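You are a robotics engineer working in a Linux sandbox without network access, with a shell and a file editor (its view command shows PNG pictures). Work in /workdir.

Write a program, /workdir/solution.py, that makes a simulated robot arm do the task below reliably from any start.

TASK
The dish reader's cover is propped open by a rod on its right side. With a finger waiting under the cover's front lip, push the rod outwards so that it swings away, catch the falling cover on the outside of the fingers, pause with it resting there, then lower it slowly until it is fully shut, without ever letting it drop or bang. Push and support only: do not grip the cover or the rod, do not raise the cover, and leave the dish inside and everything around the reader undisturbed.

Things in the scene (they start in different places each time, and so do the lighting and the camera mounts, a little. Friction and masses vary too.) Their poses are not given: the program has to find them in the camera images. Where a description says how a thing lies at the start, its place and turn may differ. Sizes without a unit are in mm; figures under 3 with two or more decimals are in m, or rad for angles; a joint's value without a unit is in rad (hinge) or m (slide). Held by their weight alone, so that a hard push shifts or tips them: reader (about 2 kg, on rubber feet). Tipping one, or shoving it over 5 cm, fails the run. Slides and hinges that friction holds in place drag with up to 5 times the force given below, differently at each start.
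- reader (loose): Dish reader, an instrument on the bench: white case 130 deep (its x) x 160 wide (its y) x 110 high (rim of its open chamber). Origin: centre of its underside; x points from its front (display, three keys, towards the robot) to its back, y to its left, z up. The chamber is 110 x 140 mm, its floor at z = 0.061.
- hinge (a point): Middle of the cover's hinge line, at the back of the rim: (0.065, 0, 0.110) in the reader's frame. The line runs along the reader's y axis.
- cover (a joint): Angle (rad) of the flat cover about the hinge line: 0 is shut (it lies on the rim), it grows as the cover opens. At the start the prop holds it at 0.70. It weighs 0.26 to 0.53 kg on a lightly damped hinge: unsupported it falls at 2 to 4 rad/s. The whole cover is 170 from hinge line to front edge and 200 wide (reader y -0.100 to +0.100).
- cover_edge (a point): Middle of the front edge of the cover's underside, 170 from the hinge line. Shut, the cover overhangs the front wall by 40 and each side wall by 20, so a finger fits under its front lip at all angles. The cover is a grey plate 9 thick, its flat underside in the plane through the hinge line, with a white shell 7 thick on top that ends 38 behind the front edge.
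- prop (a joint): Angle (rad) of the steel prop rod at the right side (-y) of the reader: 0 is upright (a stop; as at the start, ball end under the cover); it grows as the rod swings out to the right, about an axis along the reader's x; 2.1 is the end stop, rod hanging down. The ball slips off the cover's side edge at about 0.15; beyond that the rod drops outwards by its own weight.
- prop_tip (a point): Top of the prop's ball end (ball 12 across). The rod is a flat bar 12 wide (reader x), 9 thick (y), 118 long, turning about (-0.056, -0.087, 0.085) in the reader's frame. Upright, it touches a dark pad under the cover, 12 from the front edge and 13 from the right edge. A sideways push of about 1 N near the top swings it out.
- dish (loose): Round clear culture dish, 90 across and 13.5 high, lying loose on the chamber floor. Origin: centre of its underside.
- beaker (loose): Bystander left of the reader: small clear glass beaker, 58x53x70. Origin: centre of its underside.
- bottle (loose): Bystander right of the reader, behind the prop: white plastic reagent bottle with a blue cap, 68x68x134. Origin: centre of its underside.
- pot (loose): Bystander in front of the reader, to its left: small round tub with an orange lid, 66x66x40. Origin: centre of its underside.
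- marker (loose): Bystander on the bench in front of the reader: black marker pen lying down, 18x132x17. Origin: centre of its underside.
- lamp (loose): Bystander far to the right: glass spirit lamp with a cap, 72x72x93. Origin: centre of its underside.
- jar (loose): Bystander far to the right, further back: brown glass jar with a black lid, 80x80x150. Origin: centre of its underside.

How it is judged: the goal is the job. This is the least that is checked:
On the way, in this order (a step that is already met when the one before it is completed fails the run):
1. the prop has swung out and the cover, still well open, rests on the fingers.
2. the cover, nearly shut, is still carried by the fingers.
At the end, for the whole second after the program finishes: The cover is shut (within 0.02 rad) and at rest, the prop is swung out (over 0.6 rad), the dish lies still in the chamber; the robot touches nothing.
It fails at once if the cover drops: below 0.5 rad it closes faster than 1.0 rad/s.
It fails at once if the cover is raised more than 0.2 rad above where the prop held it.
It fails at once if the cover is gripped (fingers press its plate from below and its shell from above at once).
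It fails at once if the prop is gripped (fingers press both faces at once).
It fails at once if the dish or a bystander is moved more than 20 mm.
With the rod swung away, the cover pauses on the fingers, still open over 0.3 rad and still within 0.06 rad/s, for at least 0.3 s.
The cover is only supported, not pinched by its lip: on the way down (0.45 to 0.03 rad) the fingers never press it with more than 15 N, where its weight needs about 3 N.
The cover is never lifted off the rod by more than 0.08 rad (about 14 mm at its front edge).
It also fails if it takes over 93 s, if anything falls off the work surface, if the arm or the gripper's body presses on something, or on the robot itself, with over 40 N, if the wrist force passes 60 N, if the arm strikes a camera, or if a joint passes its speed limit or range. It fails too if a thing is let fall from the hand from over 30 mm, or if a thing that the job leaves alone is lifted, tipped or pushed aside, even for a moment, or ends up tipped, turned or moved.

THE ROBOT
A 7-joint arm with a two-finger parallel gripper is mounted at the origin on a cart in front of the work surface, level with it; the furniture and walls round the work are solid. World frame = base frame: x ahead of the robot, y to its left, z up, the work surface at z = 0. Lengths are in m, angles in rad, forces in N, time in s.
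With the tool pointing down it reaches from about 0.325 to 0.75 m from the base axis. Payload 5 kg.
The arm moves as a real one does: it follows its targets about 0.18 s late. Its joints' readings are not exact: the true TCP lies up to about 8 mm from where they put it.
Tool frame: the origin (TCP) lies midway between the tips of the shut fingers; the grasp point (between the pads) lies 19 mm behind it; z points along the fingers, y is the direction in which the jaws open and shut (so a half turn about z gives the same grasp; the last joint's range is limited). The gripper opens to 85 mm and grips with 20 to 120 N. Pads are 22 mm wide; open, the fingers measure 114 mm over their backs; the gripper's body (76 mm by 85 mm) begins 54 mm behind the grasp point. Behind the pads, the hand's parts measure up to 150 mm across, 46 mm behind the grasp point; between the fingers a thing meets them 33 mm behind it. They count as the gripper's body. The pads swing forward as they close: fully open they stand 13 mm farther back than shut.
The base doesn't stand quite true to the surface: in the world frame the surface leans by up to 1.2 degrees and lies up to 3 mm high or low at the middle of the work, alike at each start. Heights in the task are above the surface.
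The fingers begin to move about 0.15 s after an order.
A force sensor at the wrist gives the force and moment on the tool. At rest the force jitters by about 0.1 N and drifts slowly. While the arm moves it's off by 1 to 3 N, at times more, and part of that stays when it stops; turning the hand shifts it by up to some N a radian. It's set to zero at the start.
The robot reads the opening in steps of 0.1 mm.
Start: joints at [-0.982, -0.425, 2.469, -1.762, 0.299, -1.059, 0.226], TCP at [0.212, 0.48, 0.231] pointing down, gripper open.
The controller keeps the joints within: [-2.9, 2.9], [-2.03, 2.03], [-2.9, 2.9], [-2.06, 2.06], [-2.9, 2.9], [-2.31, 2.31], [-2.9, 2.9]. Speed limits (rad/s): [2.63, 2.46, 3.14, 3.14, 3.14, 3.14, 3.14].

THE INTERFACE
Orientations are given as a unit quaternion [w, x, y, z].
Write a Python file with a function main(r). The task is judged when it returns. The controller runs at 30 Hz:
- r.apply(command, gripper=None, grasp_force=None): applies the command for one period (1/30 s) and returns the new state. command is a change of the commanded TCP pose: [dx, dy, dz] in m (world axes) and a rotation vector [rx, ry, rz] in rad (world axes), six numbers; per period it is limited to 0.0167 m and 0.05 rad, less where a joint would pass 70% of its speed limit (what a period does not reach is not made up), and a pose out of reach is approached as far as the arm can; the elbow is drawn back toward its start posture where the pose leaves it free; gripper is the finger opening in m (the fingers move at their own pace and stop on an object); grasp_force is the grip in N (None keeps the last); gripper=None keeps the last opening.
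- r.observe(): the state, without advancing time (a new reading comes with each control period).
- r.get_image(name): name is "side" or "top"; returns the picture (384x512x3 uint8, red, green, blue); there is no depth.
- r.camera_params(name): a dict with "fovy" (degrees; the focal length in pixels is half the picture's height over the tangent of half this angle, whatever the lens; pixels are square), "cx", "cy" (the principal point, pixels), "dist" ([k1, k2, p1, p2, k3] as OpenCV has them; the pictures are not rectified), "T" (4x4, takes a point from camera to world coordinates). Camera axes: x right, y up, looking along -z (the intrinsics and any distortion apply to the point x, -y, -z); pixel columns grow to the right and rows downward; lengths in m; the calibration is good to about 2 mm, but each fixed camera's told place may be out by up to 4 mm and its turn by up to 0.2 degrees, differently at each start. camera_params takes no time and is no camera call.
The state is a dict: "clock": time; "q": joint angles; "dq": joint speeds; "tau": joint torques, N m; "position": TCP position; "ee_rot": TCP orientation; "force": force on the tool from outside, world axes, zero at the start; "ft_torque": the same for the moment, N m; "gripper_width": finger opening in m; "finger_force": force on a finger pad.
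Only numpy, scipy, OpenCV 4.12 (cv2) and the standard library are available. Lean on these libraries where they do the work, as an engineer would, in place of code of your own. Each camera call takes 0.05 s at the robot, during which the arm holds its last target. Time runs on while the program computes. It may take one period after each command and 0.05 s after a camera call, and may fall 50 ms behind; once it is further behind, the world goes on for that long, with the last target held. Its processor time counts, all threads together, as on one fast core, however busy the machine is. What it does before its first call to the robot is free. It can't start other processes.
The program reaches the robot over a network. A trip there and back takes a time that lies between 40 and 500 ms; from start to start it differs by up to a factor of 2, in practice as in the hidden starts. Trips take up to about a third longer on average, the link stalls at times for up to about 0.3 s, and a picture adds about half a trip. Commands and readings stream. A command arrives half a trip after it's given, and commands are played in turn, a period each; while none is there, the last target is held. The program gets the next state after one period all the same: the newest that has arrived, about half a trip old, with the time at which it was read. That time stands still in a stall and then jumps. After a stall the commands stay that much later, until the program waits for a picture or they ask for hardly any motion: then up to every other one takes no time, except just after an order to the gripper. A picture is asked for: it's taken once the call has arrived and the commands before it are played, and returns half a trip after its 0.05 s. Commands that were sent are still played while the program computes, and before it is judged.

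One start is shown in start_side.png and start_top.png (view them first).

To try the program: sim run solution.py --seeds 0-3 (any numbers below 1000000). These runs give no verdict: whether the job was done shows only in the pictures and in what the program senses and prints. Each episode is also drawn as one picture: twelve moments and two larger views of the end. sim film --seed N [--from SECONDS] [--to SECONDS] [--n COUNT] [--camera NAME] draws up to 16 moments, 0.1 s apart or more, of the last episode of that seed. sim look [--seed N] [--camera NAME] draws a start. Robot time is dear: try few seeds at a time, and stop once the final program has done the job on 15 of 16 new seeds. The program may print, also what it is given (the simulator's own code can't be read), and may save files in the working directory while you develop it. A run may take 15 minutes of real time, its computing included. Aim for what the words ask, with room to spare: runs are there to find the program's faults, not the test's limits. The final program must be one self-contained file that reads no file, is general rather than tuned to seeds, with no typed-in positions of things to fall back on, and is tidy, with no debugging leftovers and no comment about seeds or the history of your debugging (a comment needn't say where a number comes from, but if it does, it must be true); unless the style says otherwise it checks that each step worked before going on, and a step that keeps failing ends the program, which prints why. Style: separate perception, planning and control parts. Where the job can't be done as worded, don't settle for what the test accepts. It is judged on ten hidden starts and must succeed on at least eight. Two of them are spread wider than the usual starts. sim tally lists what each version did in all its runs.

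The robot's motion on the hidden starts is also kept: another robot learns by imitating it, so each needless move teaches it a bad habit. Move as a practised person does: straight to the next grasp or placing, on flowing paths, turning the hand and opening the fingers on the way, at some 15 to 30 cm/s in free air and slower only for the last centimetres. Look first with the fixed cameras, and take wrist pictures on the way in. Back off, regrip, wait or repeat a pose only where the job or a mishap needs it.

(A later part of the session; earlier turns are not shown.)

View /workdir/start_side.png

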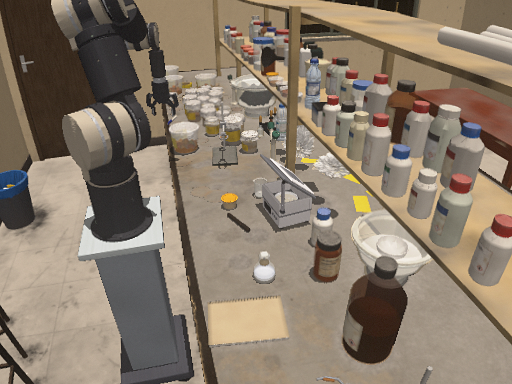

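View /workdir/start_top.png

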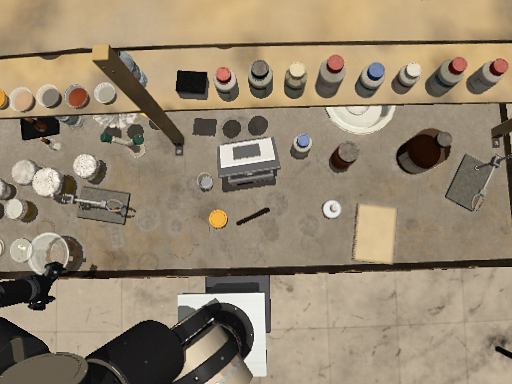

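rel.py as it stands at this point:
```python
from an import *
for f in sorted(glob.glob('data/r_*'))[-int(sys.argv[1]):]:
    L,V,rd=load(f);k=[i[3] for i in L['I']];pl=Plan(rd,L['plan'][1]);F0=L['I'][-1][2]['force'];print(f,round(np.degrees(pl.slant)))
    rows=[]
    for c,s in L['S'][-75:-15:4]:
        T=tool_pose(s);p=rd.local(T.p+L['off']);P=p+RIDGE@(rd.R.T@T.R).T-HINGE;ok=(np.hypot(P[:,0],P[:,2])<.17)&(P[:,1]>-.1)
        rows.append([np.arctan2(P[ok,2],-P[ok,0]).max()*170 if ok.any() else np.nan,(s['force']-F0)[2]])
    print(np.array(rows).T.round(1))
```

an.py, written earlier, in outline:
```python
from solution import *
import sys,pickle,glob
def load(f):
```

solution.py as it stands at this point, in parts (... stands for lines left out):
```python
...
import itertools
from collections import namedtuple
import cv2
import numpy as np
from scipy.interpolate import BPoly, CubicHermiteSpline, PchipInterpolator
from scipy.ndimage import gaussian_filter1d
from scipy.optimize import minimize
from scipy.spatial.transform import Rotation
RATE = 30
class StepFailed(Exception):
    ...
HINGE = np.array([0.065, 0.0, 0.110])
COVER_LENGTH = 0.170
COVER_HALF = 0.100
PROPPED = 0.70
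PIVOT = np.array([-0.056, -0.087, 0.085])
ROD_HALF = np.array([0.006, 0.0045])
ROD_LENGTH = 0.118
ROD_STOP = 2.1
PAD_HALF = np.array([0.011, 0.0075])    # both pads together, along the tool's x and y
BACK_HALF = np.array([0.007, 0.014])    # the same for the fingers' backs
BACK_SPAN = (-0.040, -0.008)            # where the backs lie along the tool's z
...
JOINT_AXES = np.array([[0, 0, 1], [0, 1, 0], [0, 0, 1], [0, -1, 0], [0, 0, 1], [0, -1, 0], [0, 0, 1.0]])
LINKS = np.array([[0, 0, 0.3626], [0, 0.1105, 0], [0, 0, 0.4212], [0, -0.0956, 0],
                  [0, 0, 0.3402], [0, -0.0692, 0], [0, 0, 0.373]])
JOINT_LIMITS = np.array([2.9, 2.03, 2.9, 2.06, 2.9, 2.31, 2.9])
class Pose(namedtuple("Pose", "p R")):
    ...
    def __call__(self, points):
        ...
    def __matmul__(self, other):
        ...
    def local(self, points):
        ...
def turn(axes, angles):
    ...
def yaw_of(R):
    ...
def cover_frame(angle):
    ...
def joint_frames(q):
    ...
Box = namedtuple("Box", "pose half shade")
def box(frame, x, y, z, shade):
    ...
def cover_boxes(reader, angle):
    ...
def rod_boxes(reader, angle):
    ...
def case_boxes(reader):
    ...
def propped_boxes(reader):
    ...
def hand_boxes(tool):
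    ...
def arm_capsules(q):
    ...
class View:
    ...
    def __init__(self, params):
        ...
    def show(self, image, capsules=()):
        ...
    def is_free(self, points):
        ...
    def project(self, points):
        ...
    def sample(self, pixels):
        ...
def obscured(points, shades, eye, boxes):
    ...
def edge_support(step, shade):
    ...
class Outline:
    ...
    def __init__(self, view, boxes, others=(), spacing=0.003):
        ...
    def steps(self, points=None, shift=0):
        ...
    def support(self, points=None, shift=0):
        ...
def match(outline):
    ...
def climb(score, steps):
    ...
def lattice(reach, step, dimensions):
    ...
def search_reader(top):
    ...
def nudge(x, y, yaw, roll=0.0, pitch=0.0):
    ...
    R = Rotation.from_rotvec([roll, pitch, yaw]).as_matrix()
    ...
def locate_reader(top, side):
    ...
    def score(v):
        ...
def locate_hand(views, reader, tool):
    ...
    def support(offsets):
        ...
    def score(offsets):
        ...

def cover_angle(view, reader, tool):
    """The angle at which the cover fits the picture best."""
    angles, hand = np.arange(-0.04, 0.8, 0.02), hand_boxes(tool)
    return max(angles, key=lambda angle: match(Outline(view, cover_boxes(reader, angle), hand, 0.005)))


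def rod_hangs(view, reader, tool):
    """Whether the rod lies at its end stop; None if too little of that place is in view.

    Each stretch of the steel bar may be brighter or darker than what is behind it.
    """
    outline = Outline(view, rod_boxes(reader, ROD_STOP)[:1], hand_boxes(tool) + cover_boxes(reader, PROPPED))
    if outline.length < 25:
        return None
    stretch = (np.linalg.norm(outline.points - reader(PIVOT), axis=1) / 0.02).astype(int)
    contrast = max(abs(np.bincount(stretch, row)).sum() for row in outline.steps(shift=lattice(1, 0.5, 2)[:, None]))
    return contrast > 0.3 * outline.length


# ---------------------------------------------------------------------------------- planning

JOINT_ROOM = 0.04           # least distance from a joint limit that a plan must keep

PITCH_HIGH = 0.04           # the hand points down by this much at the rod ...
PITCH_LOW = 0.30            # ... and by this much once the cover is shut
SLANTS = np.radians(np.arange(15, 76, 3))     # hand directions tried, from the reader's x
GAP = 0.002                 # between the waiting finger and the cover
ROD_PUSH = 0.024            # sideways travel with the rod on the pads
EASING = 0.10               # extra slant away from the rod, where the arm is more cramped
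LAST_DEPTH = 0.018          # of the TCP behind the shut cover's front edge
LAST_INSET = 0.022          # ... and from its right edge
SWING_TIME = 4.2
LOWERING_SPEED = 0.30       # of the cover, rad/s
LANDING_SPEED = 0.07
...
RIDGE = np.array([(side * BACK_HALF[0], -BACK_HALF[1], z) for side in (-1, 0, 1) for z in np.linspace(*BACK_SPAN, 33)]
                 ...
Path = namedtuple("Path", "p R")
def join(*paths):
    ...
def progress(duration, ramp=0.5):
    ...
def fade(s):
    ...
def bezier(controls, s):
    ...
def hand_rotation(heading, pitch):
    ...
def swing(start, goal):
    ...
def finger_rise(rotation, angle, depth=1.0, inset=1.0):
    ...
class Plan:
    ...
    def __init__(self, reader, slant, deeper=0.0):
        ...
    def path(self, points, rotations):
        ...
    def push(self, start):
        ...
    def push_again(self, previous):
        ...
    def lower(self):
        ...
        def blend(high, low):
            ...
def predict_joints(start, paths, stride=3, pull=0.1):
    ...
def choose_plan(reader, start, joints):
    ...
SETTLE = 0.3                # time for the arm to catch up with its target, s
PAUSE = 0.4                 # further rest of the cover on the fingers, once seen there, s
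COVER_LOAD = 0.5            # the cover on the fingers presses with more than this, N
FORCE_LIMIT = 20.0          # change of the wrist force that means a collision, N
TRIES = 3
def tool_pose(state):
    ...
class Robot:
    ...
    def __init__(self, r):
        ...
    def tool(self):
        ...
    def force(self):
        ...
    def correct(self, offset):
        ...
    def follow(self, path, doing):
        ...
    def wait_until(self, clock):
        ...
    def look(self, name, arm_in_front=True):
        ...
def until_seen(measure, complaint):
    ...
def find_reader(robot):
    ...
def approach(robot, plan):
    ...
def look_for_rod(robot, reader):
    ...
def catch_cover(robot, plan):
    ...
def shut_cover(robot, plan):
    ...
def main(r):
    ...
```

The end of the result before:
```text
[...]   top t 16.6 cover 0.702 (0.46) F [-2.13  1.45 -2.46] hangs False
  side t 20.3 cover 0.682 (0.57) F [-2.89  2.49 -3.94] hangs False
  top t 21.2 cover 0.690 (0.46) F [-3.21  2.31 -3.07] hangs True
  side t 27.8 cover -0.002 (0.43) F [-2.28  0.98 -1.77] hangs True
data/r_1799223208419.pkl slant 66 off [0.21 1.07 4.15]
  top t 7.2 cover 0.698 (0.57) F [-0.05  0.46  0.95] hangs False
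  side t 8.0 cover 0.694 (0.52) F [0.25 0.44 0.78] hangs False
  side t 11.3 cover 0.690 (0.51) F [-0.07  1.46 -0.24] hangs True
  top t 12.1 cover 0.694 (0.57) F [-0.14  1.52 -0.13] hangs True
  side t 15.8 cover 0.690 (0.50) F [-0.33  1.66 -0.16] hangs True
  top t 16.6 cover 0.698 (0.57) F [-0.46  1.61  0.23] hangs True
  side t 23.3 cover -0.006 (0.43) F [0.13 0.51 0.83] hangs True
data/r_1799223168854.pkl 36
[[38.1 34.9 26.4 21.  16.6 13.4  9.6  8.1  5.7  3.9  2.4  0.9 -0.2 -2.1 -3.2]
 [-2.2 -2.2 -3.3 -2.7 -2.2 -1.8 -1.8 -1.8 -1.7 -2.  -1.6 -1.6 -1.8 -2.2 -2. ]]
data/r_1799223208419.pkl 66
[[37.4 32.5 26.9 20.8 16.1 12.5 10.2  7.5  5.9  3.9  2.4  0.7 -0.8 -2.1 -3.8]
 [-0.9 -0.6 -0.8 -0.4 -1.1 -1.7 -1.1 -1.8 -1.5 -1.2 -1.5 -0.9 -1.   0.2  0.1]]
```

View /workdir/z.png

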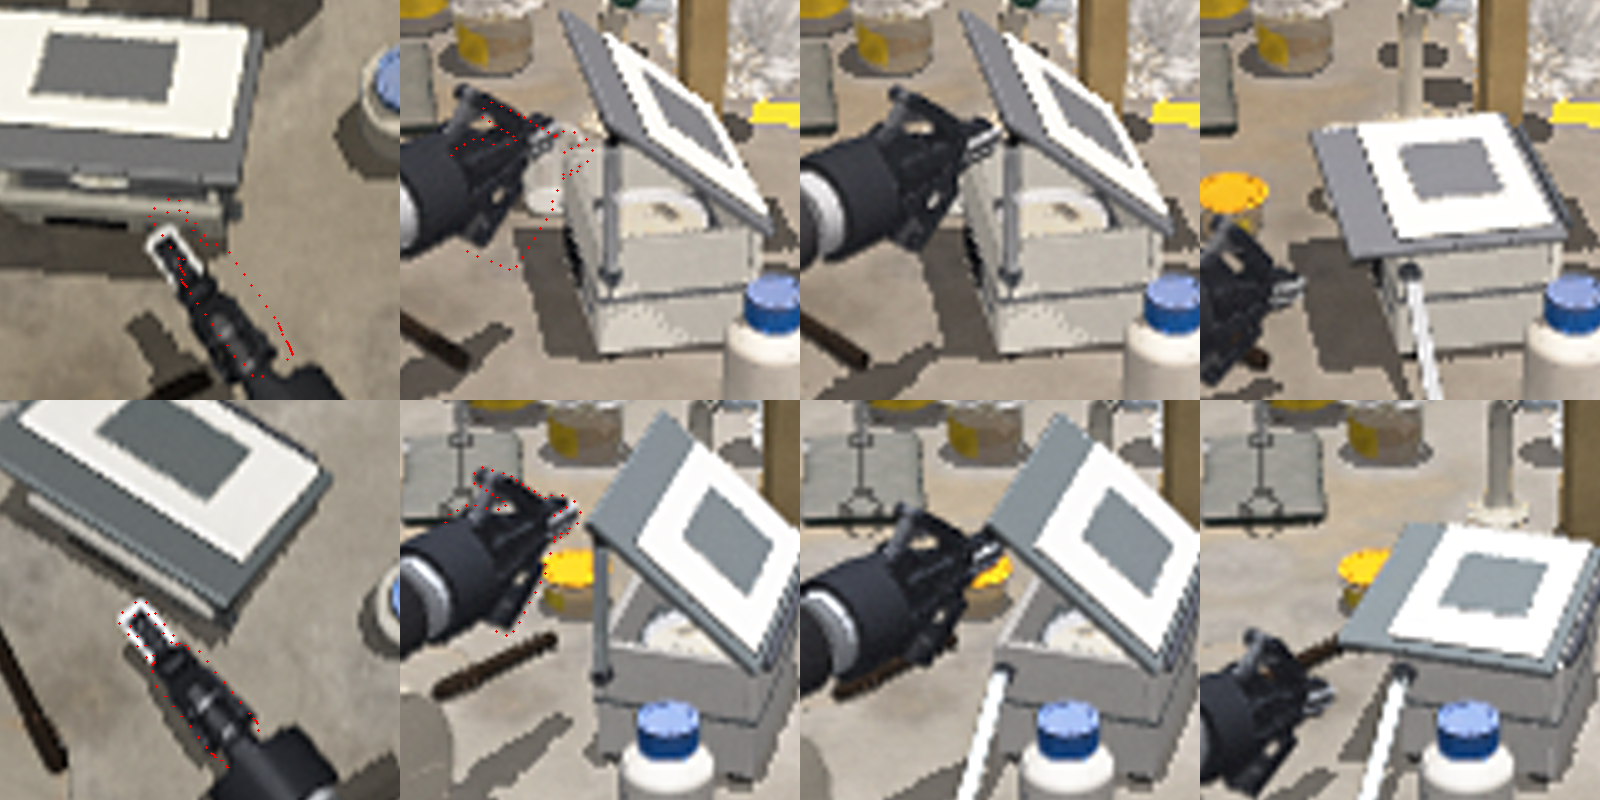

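```bash
cd /workdir; cat solution.py harness.py > dev.py; sim run dev.py --seeds 100-105 | grep -v drawn; python3 an.py 6; python3 rel.py 6; sed -n '/- planning/,/- control/p' solution.py; awk 'length>118' solution.py
```

View /workdir/z.png

```text
seed 100: ran (18.28 s, 0.7 s of it while the program computed)
  peaks (forces smoothed over 0.04 s; joint_speed as a share of its limit): {'wrist_N': 3.27, 'joint_speed': 0.47}
  printed:
    reader [ 0.536 -0.038  0.   ] yaw -13 slant 48
    offset [-1.5 -7.1  3.6]
    The rod is swung out and the cover is shut.
    room [1.72 0.87 0.43 0.06 1.43 0.76 1.23]
    data/r_1799223299930.pkl
seed 101: ran (19.86 s, 0.72 s of it while the program computed)
  peaks (forces smoothed over 0.04 s; joint_speed as a share of its limit): {'wrist_N': 3.41, 'joint_speed': 0.48}
  printed:
    reader [ 0.578 -0.225  0.   ] yaw -27 slant 36
    offset [ 1.1 -0.2  3. ]
    The rod is swung out and the cover is shut.
    room [1.52 0.88 0.43 0.05 1.19 0.84 1.29]
    data/r_1799223297150.pkl
seed 102: ran (18.46 s, 0.72 s of it while the program computed)
  peaks (forces smoothed over 0.04 s; joint_speed as a share of its limit): {'wrist_N': 2.39, 'joint_speed': 0.44}
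  printed:
    reader [ 0.632 -0.005  0.   ] yaw -17 slant 48
    offset [4.3 0.9 5.6]
    The rod is swung out and the cover is shut.
    room [1.9  0.88 0.43 0.03 1.19 0.9  1.3 ]
    data/r_1799223295975.pkl
seed 103: ran (18.77 s, 0.69 s of it while the program computed)
  peaks (forces smoothed over 0.04 s; joint_speed as a share of its limit): {'wrist_N': 2.62, 'joint_speed': 0.47}
  printed:
    reader [ 0.526 -0.074  0.   ] yaw 4 slant 21
    offset [-0.2  6.8  3.6]
    The rod is swung out and the cover is shut.
    room [1.56 0.88 0.43 0.06 1.39 0.77 1.24]
    data/r_1799223296518.pkl
seed 104: ran (18.09 s, 0.68 s of it while the program computed)
  peaks (forces smoothed over 0.04 s; joint_speed as a share of its limit): {'wrist_N': 2.39, 'joint_speed': 0.46}
  printed:
    reader [ 0.574 -0.06   0.   ] yaw -25 slant 57
    offset [-5.3 -2.2  6.7]
    The rod is swung out and the cover is shut.
    room [1.71 0.89 0.43 0.06 1.36 0.81 1.28]
    data/r_1799223322000.pkl
seed 105: ran (19.42 s, 0.62 s of it while the program computed)
  peaks (forces smoothed over 0.04 s; joint_speed as a share of its limit): {'wrist_N': 2.91, 'joint_speed': 0.46}
  printed:
    reader [0.596 0.074 0.   ] yaw -9 slant 51
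    offset [2.5 4.  6.3]
    The rod is swung out and the cover is shut.
    room [1.92 0.89 0.43 0.04 1.32 0.87 1.3 ]
    data/r_1799223325727.pkl
6 run
data/r_1799223295975.pkl slant 48 off [4.28 0.93 5.56]
  top t 6.7 cover 0.702 (0.39) F [-0.01 -0.01  0.53] hangs False
  side t 7.3 cover 0.694 (0.45) F [ 0.03 -0.    0.11] hangs False
  side t 10.4 cover 0.686 (0.45) F [-0.49  1.27 -1.05] hangs True
  side t 16.9 cover 0.002 (0.39) F [0.29 0.15 0.06] hangs True
data/r_1799223296518.pkl slant 21 off [-0.21  6.83  3.57]
  top t 6.8 cover 0.694 (0.49) F [-1.01 -0.09 -0.55] hangs False
  side t 7.5 cover 0.702 (0.50) F [-0.66 -0.07 -0.61] hangs False
  side t 10.7 cover 0.682 (0.49) F [-1.63  0.23 -1.81] hangs True
  side t 17.2 cover -0.010 (0.39) F [-0.75 -0.31 -0.82] hangs True
data/r_1799223297150.pkl slant 36 off [ 1.11 -0.23  2.98]
  top t 7.3 cover 0.678 (0.45) F [ 0.94 -1.45  1.47] hangs False
  side t 8.1 cover 0.698 (0.49) F [ 0.86 -1.45  1.25] hangs False
  side t 11.6 cover 0.686 (0.48) F [-0.01 -0.51  0.2 ] hangs True
  side t 18.2 cover -0.010 (0.39) F [ 1.08 -1.52  1.33] hangs True
data/r_1799223299930.pkl slant 48 off [-1.52 -7.08  3.61]
  top t 6.6 cover 0.698 (0.50) F [-0.72  1.34 -0.22] hangs False
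  side t 7.3 cover 0.694 (0.49) F [-0.7   1.28 -0.37] hangs False
  side t 10.3 cover 0.682 (0.48) F [-1.37  2.65 -2.18] hangs True
  side t 16.7 cover 0.010 (0.40) F [-0.56  1.3  -0.41] hangs True
data/r_1799223322000.pkl slant 57 off [-5.27 -2.19  6.67]
  top t 6.5 cover 0.698 (0.47) F [-0.41  0.24 -0.08] hangs False
  side t 7.2 cover 0.694 (0.48) F [-0.47  0.23 -0.06] hangs False
  side t 10.1 cover 0.670 (0.47) F [-0.57  1.11 -1.15] hangs True
  side t 16.5 cover 0.006 (0.39) F [-0.78 -0.26 -0.27] hangs True
data/r_1799223325727.pkl slant 51 off [2.53 3.99 6.33]
  top t 7.2 cover 0.694 (0.45) F [-0.49 -3.34 -1.38] hangs False
  side t 8.0 cover 0.702 (0.49) F [-0.62 -3.15 -1.6 ] hangs False
  side t 11.1 cover 0.674 (0.48) F [-1.13 -1.84 -3.1 ] hangs True
  side t 17.8 cover -0.002 (0.40) F [-0.5  -2.72 -1.09] hangs True
data/r_1799223295975.pkl 48
[[37.7 32.7 25.8 20.9 16.6 12.4  9.9  7.8  6.2  3.7  1.9  1.  -0.6 -2.4 -3.9]
 [-0.7 -1.2 -1.5 -0.6 -0.9 -1.8 -1.2 -1.4 -0.6 -1.4 -1.3 -1.4 -1.1  0.   0.6]]
data/r_1799223296518.pkl 21
[[32.6 27.6 21.7 17.1 13.9 10.   7.8  5.7  4.5  2.5  1.2  0.  -2.  -3.5 -5.2]
 [-2.1 -1.3 -1.5 -1.5 -1.6 -1.4 -2.  -2.  -1.8 -1.4 -1.6 -1.2  0.6  0.3  0.1]]
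data/r_1799223297150.pkl 36
[[39.6 32.  26.1 21.1 16.8 12.8 11.1  7.6  6.4  4.8  2.6  0.7 -0.4 -2.3 -3.8]
 [-1.5 -1.2 -2.1 -2.1 -1.7 -2.  -2.2 -1.9 -1.6 -1.9 -2.1 -1.9 -1.9 -0.6  0.2]]
data/r_1799223299930.pkl 48
[[30.2 24.7 21.4 16.  12.2  9.   7.1  5.6  4.   2.3  0.8 -0.8 -2.2 -3.7 -5.3]
 [-1.4 -1.2 -2.1 -1.5 -1.7 -1.9 -2.  -1.6 -1.8 -1.6 -1.4 -1.8 -0.   0.1 -0.4]]
data/r_1799223322000.pkl 57
[[29.6 24.6 19.1 15.  11.8  8.8  6.7  5.4  3.3  1.6  0.2 -1.2 -3.  -4.7 -6.4]
 [-1.1 -1.5 -1.  -0.9 -2.  -1.  -1.4 -1.1 -1.4 -1.  -0.9 -0.  -0.  -0.1 -0.6]]
data/r_1799223325727.pkl 51
[[37.3 31.1 25.4 21.5 16.1 12.7  9.8  8.3  5.8  3.9  2.5  0.7 -0.6 -2.3 -3.8]
 [-1.6 -1.4 -0.9 -1.2 -1.2 -1.4 -0.9 -0.7 -1.7 -1.7 -1.5 -1.8 -0.9 -0.  -0.3]]
# ---------------------------------------------------------------------------------- planning

JOINT_ROOM = 0.04           # least distance from a joint limit that a plan must keep

PITCH_HIGH = 0.04           # the hand points down by this much at the rod ...
PITCH_LOW = 0.30            # ... and by this much once the cover is shut
SLANTS = np.radians(np.arange(15, 76, 3))     # hand directions tried, from the reader's x
GAP = 0.002                 # between the waiting finger and the cover
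ROD_PUSH = 0.024            # sideways travel with the rod on the pads
EASING = 0.10               # extra slant away from the rod, where the arm is more cramped
LAST_DEPTH = 0.018          # of the TCP behind the shut cover's front edge
LAST_INSET = 0.022          # ... and from its right edge
SWING_TIME = 4.2
LOWERING_SPEED = 0.30       # of the cover, rad/s
LANDING_SPEED = 0.07

# Points of the upper finger that the cover may rest on, in the tool frame.
RIDGE = np.array([(side * BACK_HALF[0], -BACK_HALF[1], z) for side in (-1, 0, 1) for z in np.linspace(*BACK_SPAN, 33)]
                 + [(side * PAD_HALF[0], -PAD_HALF[1], 0) for side in (-1, 1)])

# A path is a TCP position and orientation for each control period.
Path = namedtuple("Path", "p R")


def join(*paths):
    return Path(np.concatenate([path.p for path in paths]), np.concatenate([path.R for path in paths]))


def progress(duration, ramp=0.5):
    """Goes from 0 to 1 in control periods, gaining and losing speed smoothly."""
    t = np.linspace(0, 1, round(duration * RATE) + 2)[1:-1]
    speed = np.sin(np.pi / 2 * np.minimum(np.minimum(t, 1 - t) / ramp, 1)) ** 2
    return np.cumsum(speed) / speed.sum()


def fade(s):
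    """From 1 at s = 0 to a smooth stop at 0 from s = 1 on."""
    return (1 - np.minimum(s, 1)) ** 2


def bezier(controls, s):
    return BPoly(np.array(controls, float)[:, None], [0, 1])(s)


def hand_rotation(heading, pitch):
    """Fingers one above the other, pointing along heading and down by pitch."""
    angles = np.stack(np.broadcast_arrays(heading, pitch + np.pi / 2, -np.pi / 2), -1)
    return turn("ZYZ", angles)


def swing(start, goal):
    """One arc round the base from the start, hand pointing down, to goal.

    The wrist is so far behind the TCP that a level hand must come from the right, with the upper
    arm leaning forward. The arc keeps the wrist high and turns the hand early, which tips the
    upper arm over to that side.
    """
    s = progress(SWING_TIME, 0.25)
    (b0, *first), (b1, *last) = ((np.arctan2(y, x), np.hypot(x, y), z) for x, y, z in (start.p, goal.p))
    bearing = b0 + (b1 - b0) * bezier([0, 0.14, 0.90, 1], s)
    radius, height = bezier([first, np.add(first, (-0.14, 0.24)), np.add(last, (-0.20, 0.16)), last], s).T
    points = np.c_[radius * np.cos(bearing), radius * np.sin(bearing), height]

    # Seen from the turning bearing, the hand's turn is a spin about the vertical and then a tilt.
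    begin, end = turn("z", -b0) @ start.R, turn("z", -b1) @ goal.R
    tilt = Rotation.align_vectors(end[:, 2], begin[:, 2])[0]
    spin = yaw_of(tilt.inv().as_matrix() @ end @ begin.T)
    tilt = tilt.as_rotvec()
    tilts = bezier([np.zeros(3), (-1.4, -0.1, 0), tilt + (0.6, 0.85, 0), tilt], s)
    spins = bezier([0, -0.5, spin + 1.95, spin], s)
    return Path(points, turn("z", bearing) @ Rotation.from_rotvec(tilts).as_matrix() @ turn("z", spins) @ begin)


def finger_rise(rotation, angle, depth=1.0, inset=1.0):
    """How far the upper finger stands above the TCP, square to a cover at this angle.

    Only the part under the cover counts: the TCP is depth behind its front edge and inset from
    its right edge.
    """
    ridge = RIDGE @ rotation.T @ turn("y", angle)
    return ridge[(ridge[:, 0] > -depth) & (ridge[:, 1] > -inset), 2].max()


class Plan:
    """The moves at the reader, for a hand that points slant to the left of the reader's x.

    The stations waiting and pushed are TCP positions in the reader's frame; ready is a world pose.
    """

    def __init__(self, reader, slant, deeper=0.0):
        self.reader, self.slant = reader, slant
        self.at_rod = hand_rotation(slant, PITCH_HIGH)
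        cos, sin = np.cos(slant), np.sin(slant)
        self.easing = EASING * sin
        overlap = np.clip(0.030 * cos, 0.011, 0.020) + deeper   # of the pads' right corner past the rod's front
        x = PIVOT[0] - ROD_HALF[0] + overlap - PAD_HALF[0] * sin
        y = PIVOT[1] + ROD_HALF[1] + PAD_HALF[0] * cos + overlap * sin / cos
        below = finger_rise(self.at_rod, PROPPED) + GAP
        z = HINGE[2] + (HINGE[0] - x) * np.tan(PROPPED) - below / np.cos(PROPPED)
        self.waiting = np.array([x, y + 0.009, z])
        self.pushed = np.array([x, min(y - ROD_PUSH, LAST_INSET - COVER_HALF - 0.004), z])
        standing_off = self.waiting - (overlap + 0.022, 0, 0)
        self.ready = reader @ Pose(standing_off, hand_rotation(slant + self.easing, PITCH_HIGH))

    def path(self, points, rotations):
        return Path(self.reader(points), self.reader.R @ np.broadcast_to(rotations, (len(points), 3, 3)))

    def push(self, start):
        """In under the lip, left of the rod, and on round to the right through the rod."""
        s = progress(2.0, 0.3)
        stations = [self.reader.local(self.ready.p), self.waiting - (0.002, 0.002, 0), self.pushed]
        curve = CubicHermiteSpline([0, 0.55, 1], stations, [(0.10, 0, 0), (0.02, -0.02, 0), (0, -0.06, 0)])
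        astray = np.outer(fade(s / 0.4), self.reader.local(start) - stations[0])
        return self.path(curve(s) + astray, hand_rotation(self.slant + self.easing * fade(s / 0.55), PITCH_HIGH))

    def push_again(self, previous):
        """Back to the left, further in and through the rod again, staying under the lip."""
        stations = [previous.pushed, previous.waiting, self.waiting, self.pushed]
        return self.path(PchipInterpolator([0, 0.4, 0.6, 1], stations)(progress(2.5, 0.2)), self.at_rod)

    def lower(self):
        """Down along the lip's arc, slowly through the landing, and out from under the lip."""
        start = cover_frame(PROPPED).local(self.pushed)
        first = PROPPED + (start[2] + finger_rise(self.at_rod, PROPPED)) / -start[0]
        near, clear = 0.04, -0.035
        fall = 1.4 * (PROPPED - near) / LOWERING_SPEED
        times = np.array([0, fall, fall + (near - clear) / LANDING_SPEED])
        timing = CubicHermiteSpline(times, [first, near, clear], [0, -LANDING_SPEED, -LANDING_SPEED])
        angles = timing(np.arange(0, times[-1], 1 / RATE))

        def blend(high, low):
            return np.interp(angles, [near, first], [low, high])

        rotations = hand_rotation(blend(self.slant, self.slant + self.easing), blend(PITCH_HIGH, PITCH_LOW))
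        depths = blend(cover_frame(first).local(self.pushed)[0] + COVER_LENGTH, LAST_DEPTH)
        insets = blend(self.pushed[1] + COVER_HALF, LAST_INSET)
        rises = gaussian_filter1d([finger_rise(*at) for at in zip(rotations, angles, depths, insets)], 3, mode="nearest")
        points = HINGE + Rotation.from_euler("y", angles).apply(np.c_[depths - COVER_LENGTH, insets - COVER_HALF, -rises])
        away = points[-1] - 0.040 * rotations[-1][:, 2] * (1, 1, 0) - (0.010, 0, 0.002)
        leaving = CubicHermiteSpline([0, 0.9], [points[-1], away], [(points[-1] - points[-2]) * RATE, (0, 0, 0)])
        return join(self.path(points, rotations), self.path(leaving(np.arange(1, 28) / RATE), rotations[-1]))


def predict_joints(start, paths, stride=3, pull=0.1):
    """The joint angles along equally long paths, as the controller will choose them.

    It takes the smallest joint step, and draws the elbow toward the start posture while no joint
    is near a limit.
    """
    points, rotations = np.array([path.p for path in paths]), np.array([path.R for path in paths])
    q, trail = np.tile(start, (len(paths), 1)), []
    for k in range(0, points.shape[1], stride):
        room = (JOINT_LIMITS - abs(q)).min(1, keepdims=True)
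        drawn = (start - q) * pull * stride * np.clip(room - 0.15, 0, 0.3)
        for wish in (drawn, 0 * drawn):
            *joints, (p, R) = joint_frames(q)
            axes = [M @ axis for (_, M), axis in zip(joints, JOINT_AXES)]
            J = np.stack([np.c_[np.cross(axis, p - origin), axis] for (origin, _), axis in zip(joints, axes)], 2)
            error = np.c_[points[:, k] - p, Rotation.from_matrix(rotations[:, k] @ R.mT).as_rotvec()]
            step = J.mT @ np.linalg.solve(J @ J.mT + 1e-5 * np.eye(6), error[..., None] - J @ wish[..., None])
            q = q + wish + step[..., 0]
        trail.append(q)
    return np.stack(trail, 1)


def choose_plan(reader, start, joints):
    """The squarest way at the cover that keeps the joints off their limits, or else the roomiest."""
    plans = [Plan(reader, slant) for slant in SLANTS]
    paths = [join(swing(start, plan.ready), plan.push(plan.ready.p), plan.lower()) for plan in plans]
    room = (JOINT_LIMITS - abs(predict_joints(joints, paths))).min((1, 2))
    if room.max() < -0.1:
        raise StepFailed("the arm cannot bring a level hand to the cover where the reader stands")
    return plans[np.minimum(room, JOINT_ROOM).argmax()]


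# ----------------------------------------------------------------------------------- control
        rises = gaussian_filter1d([finger_rise(*at) for at in zip(rotations, angles, depths, insets)], 3, mode="nearest")
        points = HINGE + Rotation.from_euler("y", angles).apply(np.c_[depths - COVER_LENGTH, insets - COVER_HALF, -rises])
```

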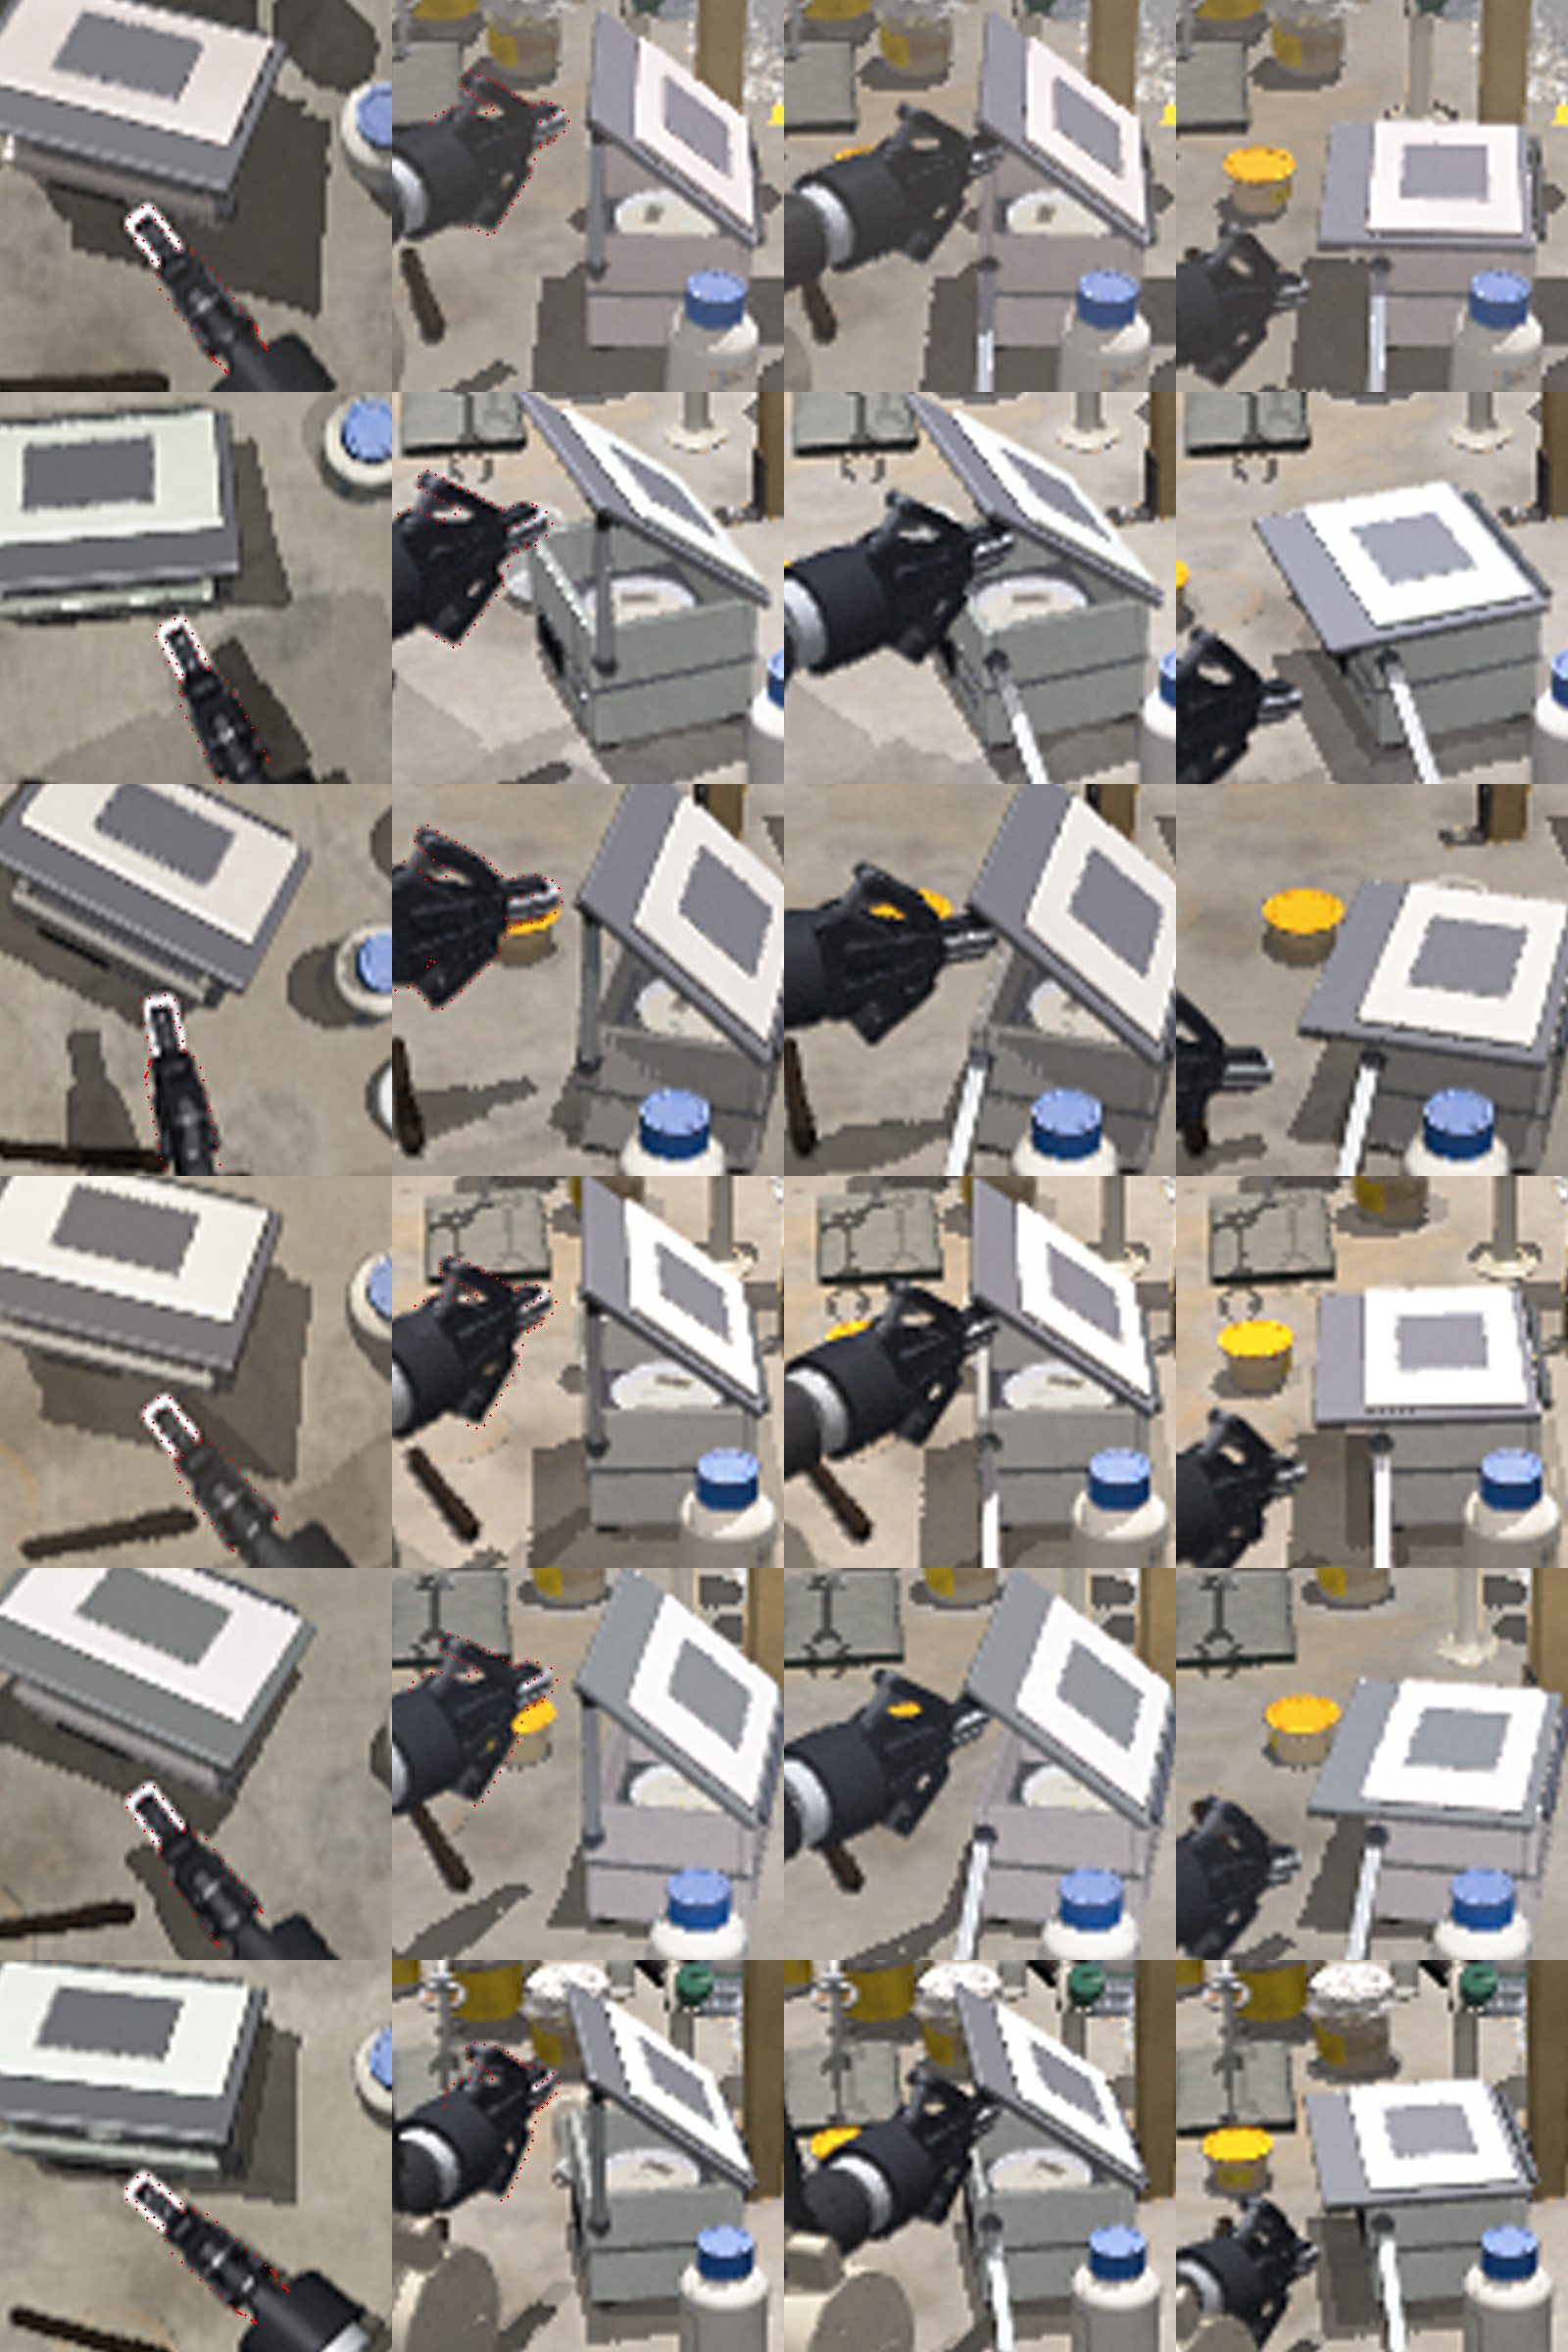

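```bash
cd /workdir; python3 - <<'E'
s=open('solution.py').read()
def rep(a,b):
    global s
    assert s.count(a)==1,(a,s.count(a))
    s=s.replace(a,b)
rep("near, clear = 0.04, -0.035","near, clear = LANDING_SPAN")
rep("LANDING_SPEED = 0.07\n","LANDING_SPEED = 0.07\nLANDING_SPAN = (0.04, -0.045)   # cover angles followed at that speed; below 0 the finger is clear\n")
rep('''        rises = gaussian_filter1d([finger_rise(*at) for at in zip(rotations, angles, depths, insets)], 3, mode="nearest")
        points = HINGE + Rotation.from_euler("y", angles).apply(np.c_[depths - COVER_LENGTH, insets - COVER_HALF, -rises])
''','''        rises = [finger_rise(*at) for at in zip(rotations, angles, depths, insets)]
        under = np.c_[depths - COVER_LENGTH, insets - COVER_HALF, -gaussian_filter1d(rises, 3, mode="nearest")]
        points = HINGE + Rotation.from_euler("y", angles).apply(under)

''')
rep("def progress(duration, ramp=0.5):","def progress(duration, ramp):")
rep("gaining and losing speed smoothly.","gaining and losing speed over a share ramp of the time.")
rep("EASING = 0.10               # extra slant away from the rod, where the arm is more cramped","EASING = 0.10               # most extra slant before and after the push, which spares the elbow")
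open('solution.py','w').write(s)
E
sim run solution.py --seeds 200-207
```

```text
seed 200: ran (19.87 s, 0.61 s of it while the program computed)
  peaks (forces smoothed over 0.04 s; joint_speed as a share of its limit): {'wrist_N': 3.25, 'joint_speed': 0.48}
  printed:
    The rod is swung out and the cover is shut.
seed 201: ran (18.55 s, 0.62 s of it while the program computed)
  peaks (forces smoothed over 0.04 s; joint_speed as a share of its limit): {'wrist_N': 2.96, 'joint_speed': 0.46}
  printed:
    The rod is swung out and the cover is shut.
seed 202: ran (19.65 s, 0.58 s of it while the program computed)
  peaks (forces smoothed over 0.04 s; joint_speed as a share of its limit): {'wrist_N': 2.27, 'joint_speed': 0.46}
  printed:
    The rod is swung out and the cover is shut.
seed 203: ran (18.67 s, 0.63 s of it while the program computed)
  peaks (forces smoothed over 0.04 s; joint_speed as a share of its limit): {'wrist_N': 3.03, 'joint_speed': 0.47}
  printed:
    The rod is swung out and the cover is shut.
seed 204: ran (18.61 s, 0.75 s of it while the program computed)
  peaks (forces smoothed over 0.04 s; joint_speed as a share of its limit): {'wrist_N': 2.64, 'joint_speed': 0.48}
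  printed:
    The rod is swung out and the cover is shut.
seed 205: ran (24.58 s, 0.7 s of it while the program computed)
  peaks (forces smoothed over 0.04 s; joint_speed as a share of its limit): {'wrist_N': 4.0, 'joint_speed': 0.49}
  printed:
    The rod is swung out and the cover is shut.
seed 206: ran (19.88 s, 0.64 s of it while the program computed)
  peaks (forces smoothed over 0.04 s; joint_speed as a share of its limit): {'wrist_N': 1.87, 'joint_speed': 0.44}
  printed:
    The rod is swung out and the cover is shut.
seed 207: ran (19.76 s, 0.66 s of it while the program computed)
  peaks (forces smoothed over 0.04 s; joint_speed as a share of its limit): {'wrist_N': 3.47, 'joint_speed': 0.46}
  printed:
    The rod is swung out and the cover is shut.
seed 200 drawn, picture: /workdir/pics/film_52_200.png
seed 201 drawn, picture: /workdir/pics/film_52_201.png
seed 202 drawn, picture: /workdir/pics/film_52_202.png
seed 203 drawn, picture: /workdir/pics/film_52_203.png
seed 204 drawn, picture: /workdir/pics/film_52_204.png
seed 205 drawn, picture: /workdir/pics/film_52_205.png
seed 206 drawn, picture: /workdir/pics/film_52_206.png
seed 207 drawn, picture: /workdir/pics/film_52_207.png
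8 run
```

```bash
cd /workdir; cat solution.py harness.py > dev.py; sim run dev.py --seeds 205; python3 an.py 1; python3 - <<'E'
from an import *
L,V,rd=load(sorted(glob.glob('data/r_*'))[-1]);A=[]
for nm,im,s,k in L['I'][4:7]:
    v=V[nm];v.show(im,arm_capsules(s['q']));T=tool_pose(s);T=Pose(T.p+L['off'],T.R)
    o=Outline(v,rod_boxes(rd,2.1)[:1],hand_boxes(T)+cover_boxes(rd,.7));st=(np.linalg.norm(o.points-rd(PIVOT),axis=1)/.02).astype(int)
    print(nm,o.length,max(abs(np.bincount(st,r)).sum() for r in o.steps(shift=lattice(1,.5,2)[:,None]))/max(o.length,1))
    A.append(crop(v,im,rd([-.06,-.12,.11]),half=36,zoom=7,O=[o]))
cv2.imwrite('z.png',np.hstack(A))
E
```

View /workdir/z.png

```text
seed 205: ran (24.58 s, 0.72 s of it while the program computed)
  peaks (forces smoothed over 0.04 s; joint_speed as a share of its limit): {'wrist_N': 3.96, 'joint_speed': 0.49}
  printed:
    reader [ 0.557 -0.161  0.   ] yaw -23 slant 39
    offset [-1.  -0.4  2.5]
    The rod is swung out and the cover is shut.
    room [1.63 0.84 0.43 0.03 1.23 0.77 1.22]
    data/r_1799223533659.pkl
seed 205 drawn, picture: /workdir/pics/film_53_205.png
1 run
data/r_1799223533659.pkl slant 39 off [-1.01 -0.44  2.51]
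  top t 7.1 cover 0.702 (0.50) F [-0.57 -0.12 -0.68] hangs False
  side t 7.9 cover 0.698 (0.49) F [-0.67  0.04 -0.66] hangs False
  side t 11.1 cover 0.686 (0.48) F [-1.03  1.76 -2.64] hangs False
  top t 11.8 cover 0.694 (0.52) F [-0.99  1.89 -2.63] hangs False
  side t 15.4 cover 0.674 (0.48) F [-0.7   2.1  -2.49] hangs False
  top t 16.1 cover 0.686 (0.52) F [-0.81  2.44 -2.65] hangs False
  side t 22.9 cover -0.014 (0.47) F [-0.34  0.2  -0.71] hangs True
side 68.52927686652423 0.20711724289018285
top 40.712038034327605 0.25993321109709044
side 68.52927686652423 0.22859291994880165
```

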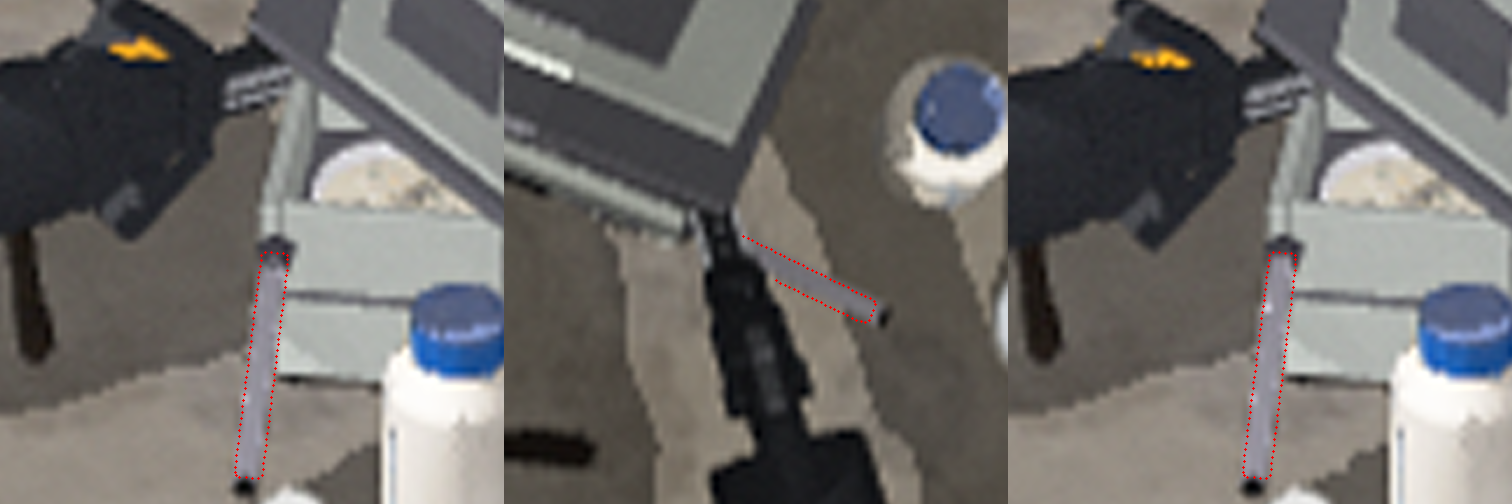

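```bash
cd /workdir; python3 - <<'E'
from an import *
for f in sorted(glob.glob('data/r_*')):
  L,V,rd=load(f);out=[]
  if abs(L['off'][0])>.015: continue
  for i,(nm,im,s,k) in enumerate(L['I']):
    if i<2: continue
    v=V[nm];v.show(im,arm_capsules(s['q']));T=tool_pose(s);T=Pose(T.p+L['off'],T.R);oth=hand_boxes(T)+cover_boxes(rd,.7)
    B=rod_boxes(rd,2.1);o=Outline(v,B[:1],oth);st=(np.linalg.norm(o.points-rd(PIVOT),axis=1)/.02).astype(int)
    bar=max(abs(np.bincount(st,r)).sum() for r in o.steps(shift=lattice(1,.5,2)[:,None]))/max(o.length,1) if o.length else -1
    b=Outline(v,B[1:],oth,.002);ball=b.support(shift=lattice(1.5,.5,2)[:,None]).max()/max(b.length,8)
    out.append('%s%s %.2f/%.2f'%('-' if i<4 else '+',nm[0],bar,ball))
  print('  '.join(out))
E
```

```text
-t 0.07/0.00  -s 0.15/0.04  +s 0.43/0.62  +s 0.48/0.62
-t 0.08/0.05  -s 0.12/0.01  +s 0.60/0.38  +s 0.62/0.37
-t 0.11/0.00  -s 0.22/0.24  +s 0.35/0.22  +s 0.69/0.58
-t 0.09/0.17  -s 0.11/0.02  +s 0.40/0.38  +s 0.40/0.37
-t 0.08/0.01  -s 0.13/0.09  +s 0.51/0.59  +s 0.54/0.59
-t 0.08/0.06  -s 0.12/0.02  +s 0.45/0.56  +s 0.49/0.56
-t 0.06/0.00  -s 0.25/0.21  +s 0.58/0.50  +s 0.58/0.48
-t 0.08/0.11  -s 0.22/0.06  +s 0.66/0.57  +t 0.56/0.53  +s 0.64/0.53  +t 0.53/0.37  +s 0.66/0.53
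-t 0.06/-0.01  -s 0.20/0.20  +s 0.44/0.42  +s 0.57/0.44
-t 0.15/0.11  -s 0.14/0.07  +s 0.55/0.53  +s 0.64/0.53
-t 0.09/0.04  -s 0.25/-0.12  +s 0.62/-0.07  +s 0.65/-0.08
-t 0.07/0.05  -s 0.22/0.03  +s 0.55/0.45  +s 0.68/0.49
-t 0.08/0.11  -s 0.24/0.07  +s 0.60/0.62  +s 0.57/0.61
-t 0.12/0.04  -s 0.19/0.04  +s 0.62/0.64  +s 0.63/0.63
-t 0.08/0.02  -s 0.21/0.20  +s 0.21/0.58  +t 0.26/0.29  +s 0.23/0.58  +t 0.26/0.29  +s 0.48/0.52
```

```bash
cd /workdir; python3 - <<'E'
s=open('solution.py').read()
a=s.index("def rod_hangs");b=s.index("# ---------------------------------------------------------------------------------- planning")
s=s[:a]+'''def rod_hangs(view, reader, tool):
    """Whether the rod lies at its end stop; None if too little of that place is in view.

    Either the black ball or the steel bar will show it. Each stretch of the bar may be brighter
    or darker than what is behind it.
    """
    others = hand_boxes(tool) + cover_boxes(reader, PROPPED)
    bar, ball = (Outline(view, [part], others, 0.002) for part in rod_boxes(reader, ROD_STOP))
    shifts = lattice(1, 0.5, 2)[:, None]
    if ball.support(shift=shifts).max() > 0.33 * max(ball.length, 8):
        return True
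    if bar.length < 25:
        return None
    stretch = (np.linalg.norm(bar.points - reader(PIVOT), axis=1) / 0.02).astype(int)
    return max(abs(np.bincount(stretch, row)).sum() for row in bar.steps(shift=shifts)) > 0.3 * bar.length


'''+s[b:]
open('solution.py','w').write(s)
E
python3 an.py 16 | awk '/^data/{printf "\n"} /hangs/{printf "%s:%s ",$1,$NF}'; echo; sim run solution.py --seeds 300-307 | grep -v drawn | grep -v printed
```

```text

top:False side:False side:True side:True 
top:False side:False side:True side:True 
top:False side:False side:True side:True 
top:False side:False side:True side:True 
top:False side:False side:True side:True 
top:False side:False side:True side:True 
top:False side:False side:True side:True 
top:False side:False side:False top:False side:False top:False side:False top:True side:True 
top:False side:False side:True top:True side:True top:True side:True 
top:False side:False side:True side:True 
top:False side:False side:True side:True 
top:False side:False side:True side:True 
top:False side:False side:True side:True 
top:False side:False side:True side:True 
top:False side:False side:True side:True 
top:False side:False side:True top:False side:True top:False side:True 
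seed 300: ran (19.84 s, 0.62 s of it while the program computed)
  peaks (forces smoothed over 0.04 s; joint_speed as a share of its limit): {'wrist_N': 3.29, 'joint_speed': 0.47}
    The rod is swung out and the cover is shut.
seed 301: ran (18.87 s, 0.61 s of it while the program computed)
  peaks (forces smoothed over 0.04 s; joint_speed as a share of its limit): {'wrist_N': 2.52, 'joint_speed': 0.46}
    The rod is swung out and the cover is shut.
seed 302: ran (18.6 s, 0.67 s of it while the program computed)
  peaks (forces smoothed over 0.04 s; joint_speed as a share of its limit): {'wrist_N': 3.14, 'joint_speed': 0.49}
    The rod is swung out and the cover is shut.
seed 303: ran (18.17 s, 0.69 s of it while the program computed)
  peaks (forces smoothed over 0.04 s; joint_speed as a share of its limit): {'wrist_N': 2.41, 'joint_speed': 0.49}
    The rod is swung out and the cover is shut.
seed 304: ran (19.87 s, 0.69 s of it while the program computed)
  peaks (forces smoothed over 0.04 s; joint_speed as a share of its limit): {'wrist_N': 2.17, 'joint_speed': 0.45}
    The rod is swung out and the cover is shut.
seed 305: ran (19.99 s, 0.75 s of it while the program computed)
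  peaks (forces smoothed over 0.04 s; joint_speed as a share of its limit): {'wrist_N': 2.2, 'joint_speed': 0.47}
    The rod is swung out and the cover is shut.
seed 306: ran (19.1 s, 0.66 s of it while the program computed)
  peaks (forces smoothed over 0.04 s; joint_speed as a share of its limit): {'wrist_N': 2.26, 'joint_speed': 0.48}
    The rod is swung out and the cover is shut.
seed 307: ran (20.22 s, 0.72 s of it while the program computed)
  peaks (forces smoothed over 0.04 s; joint_speed as a share of its limit): {'wrist_N': 3.57, 'joint_speed': 0.45}
    The rod is swung out and the cover is shut.
8 run
```

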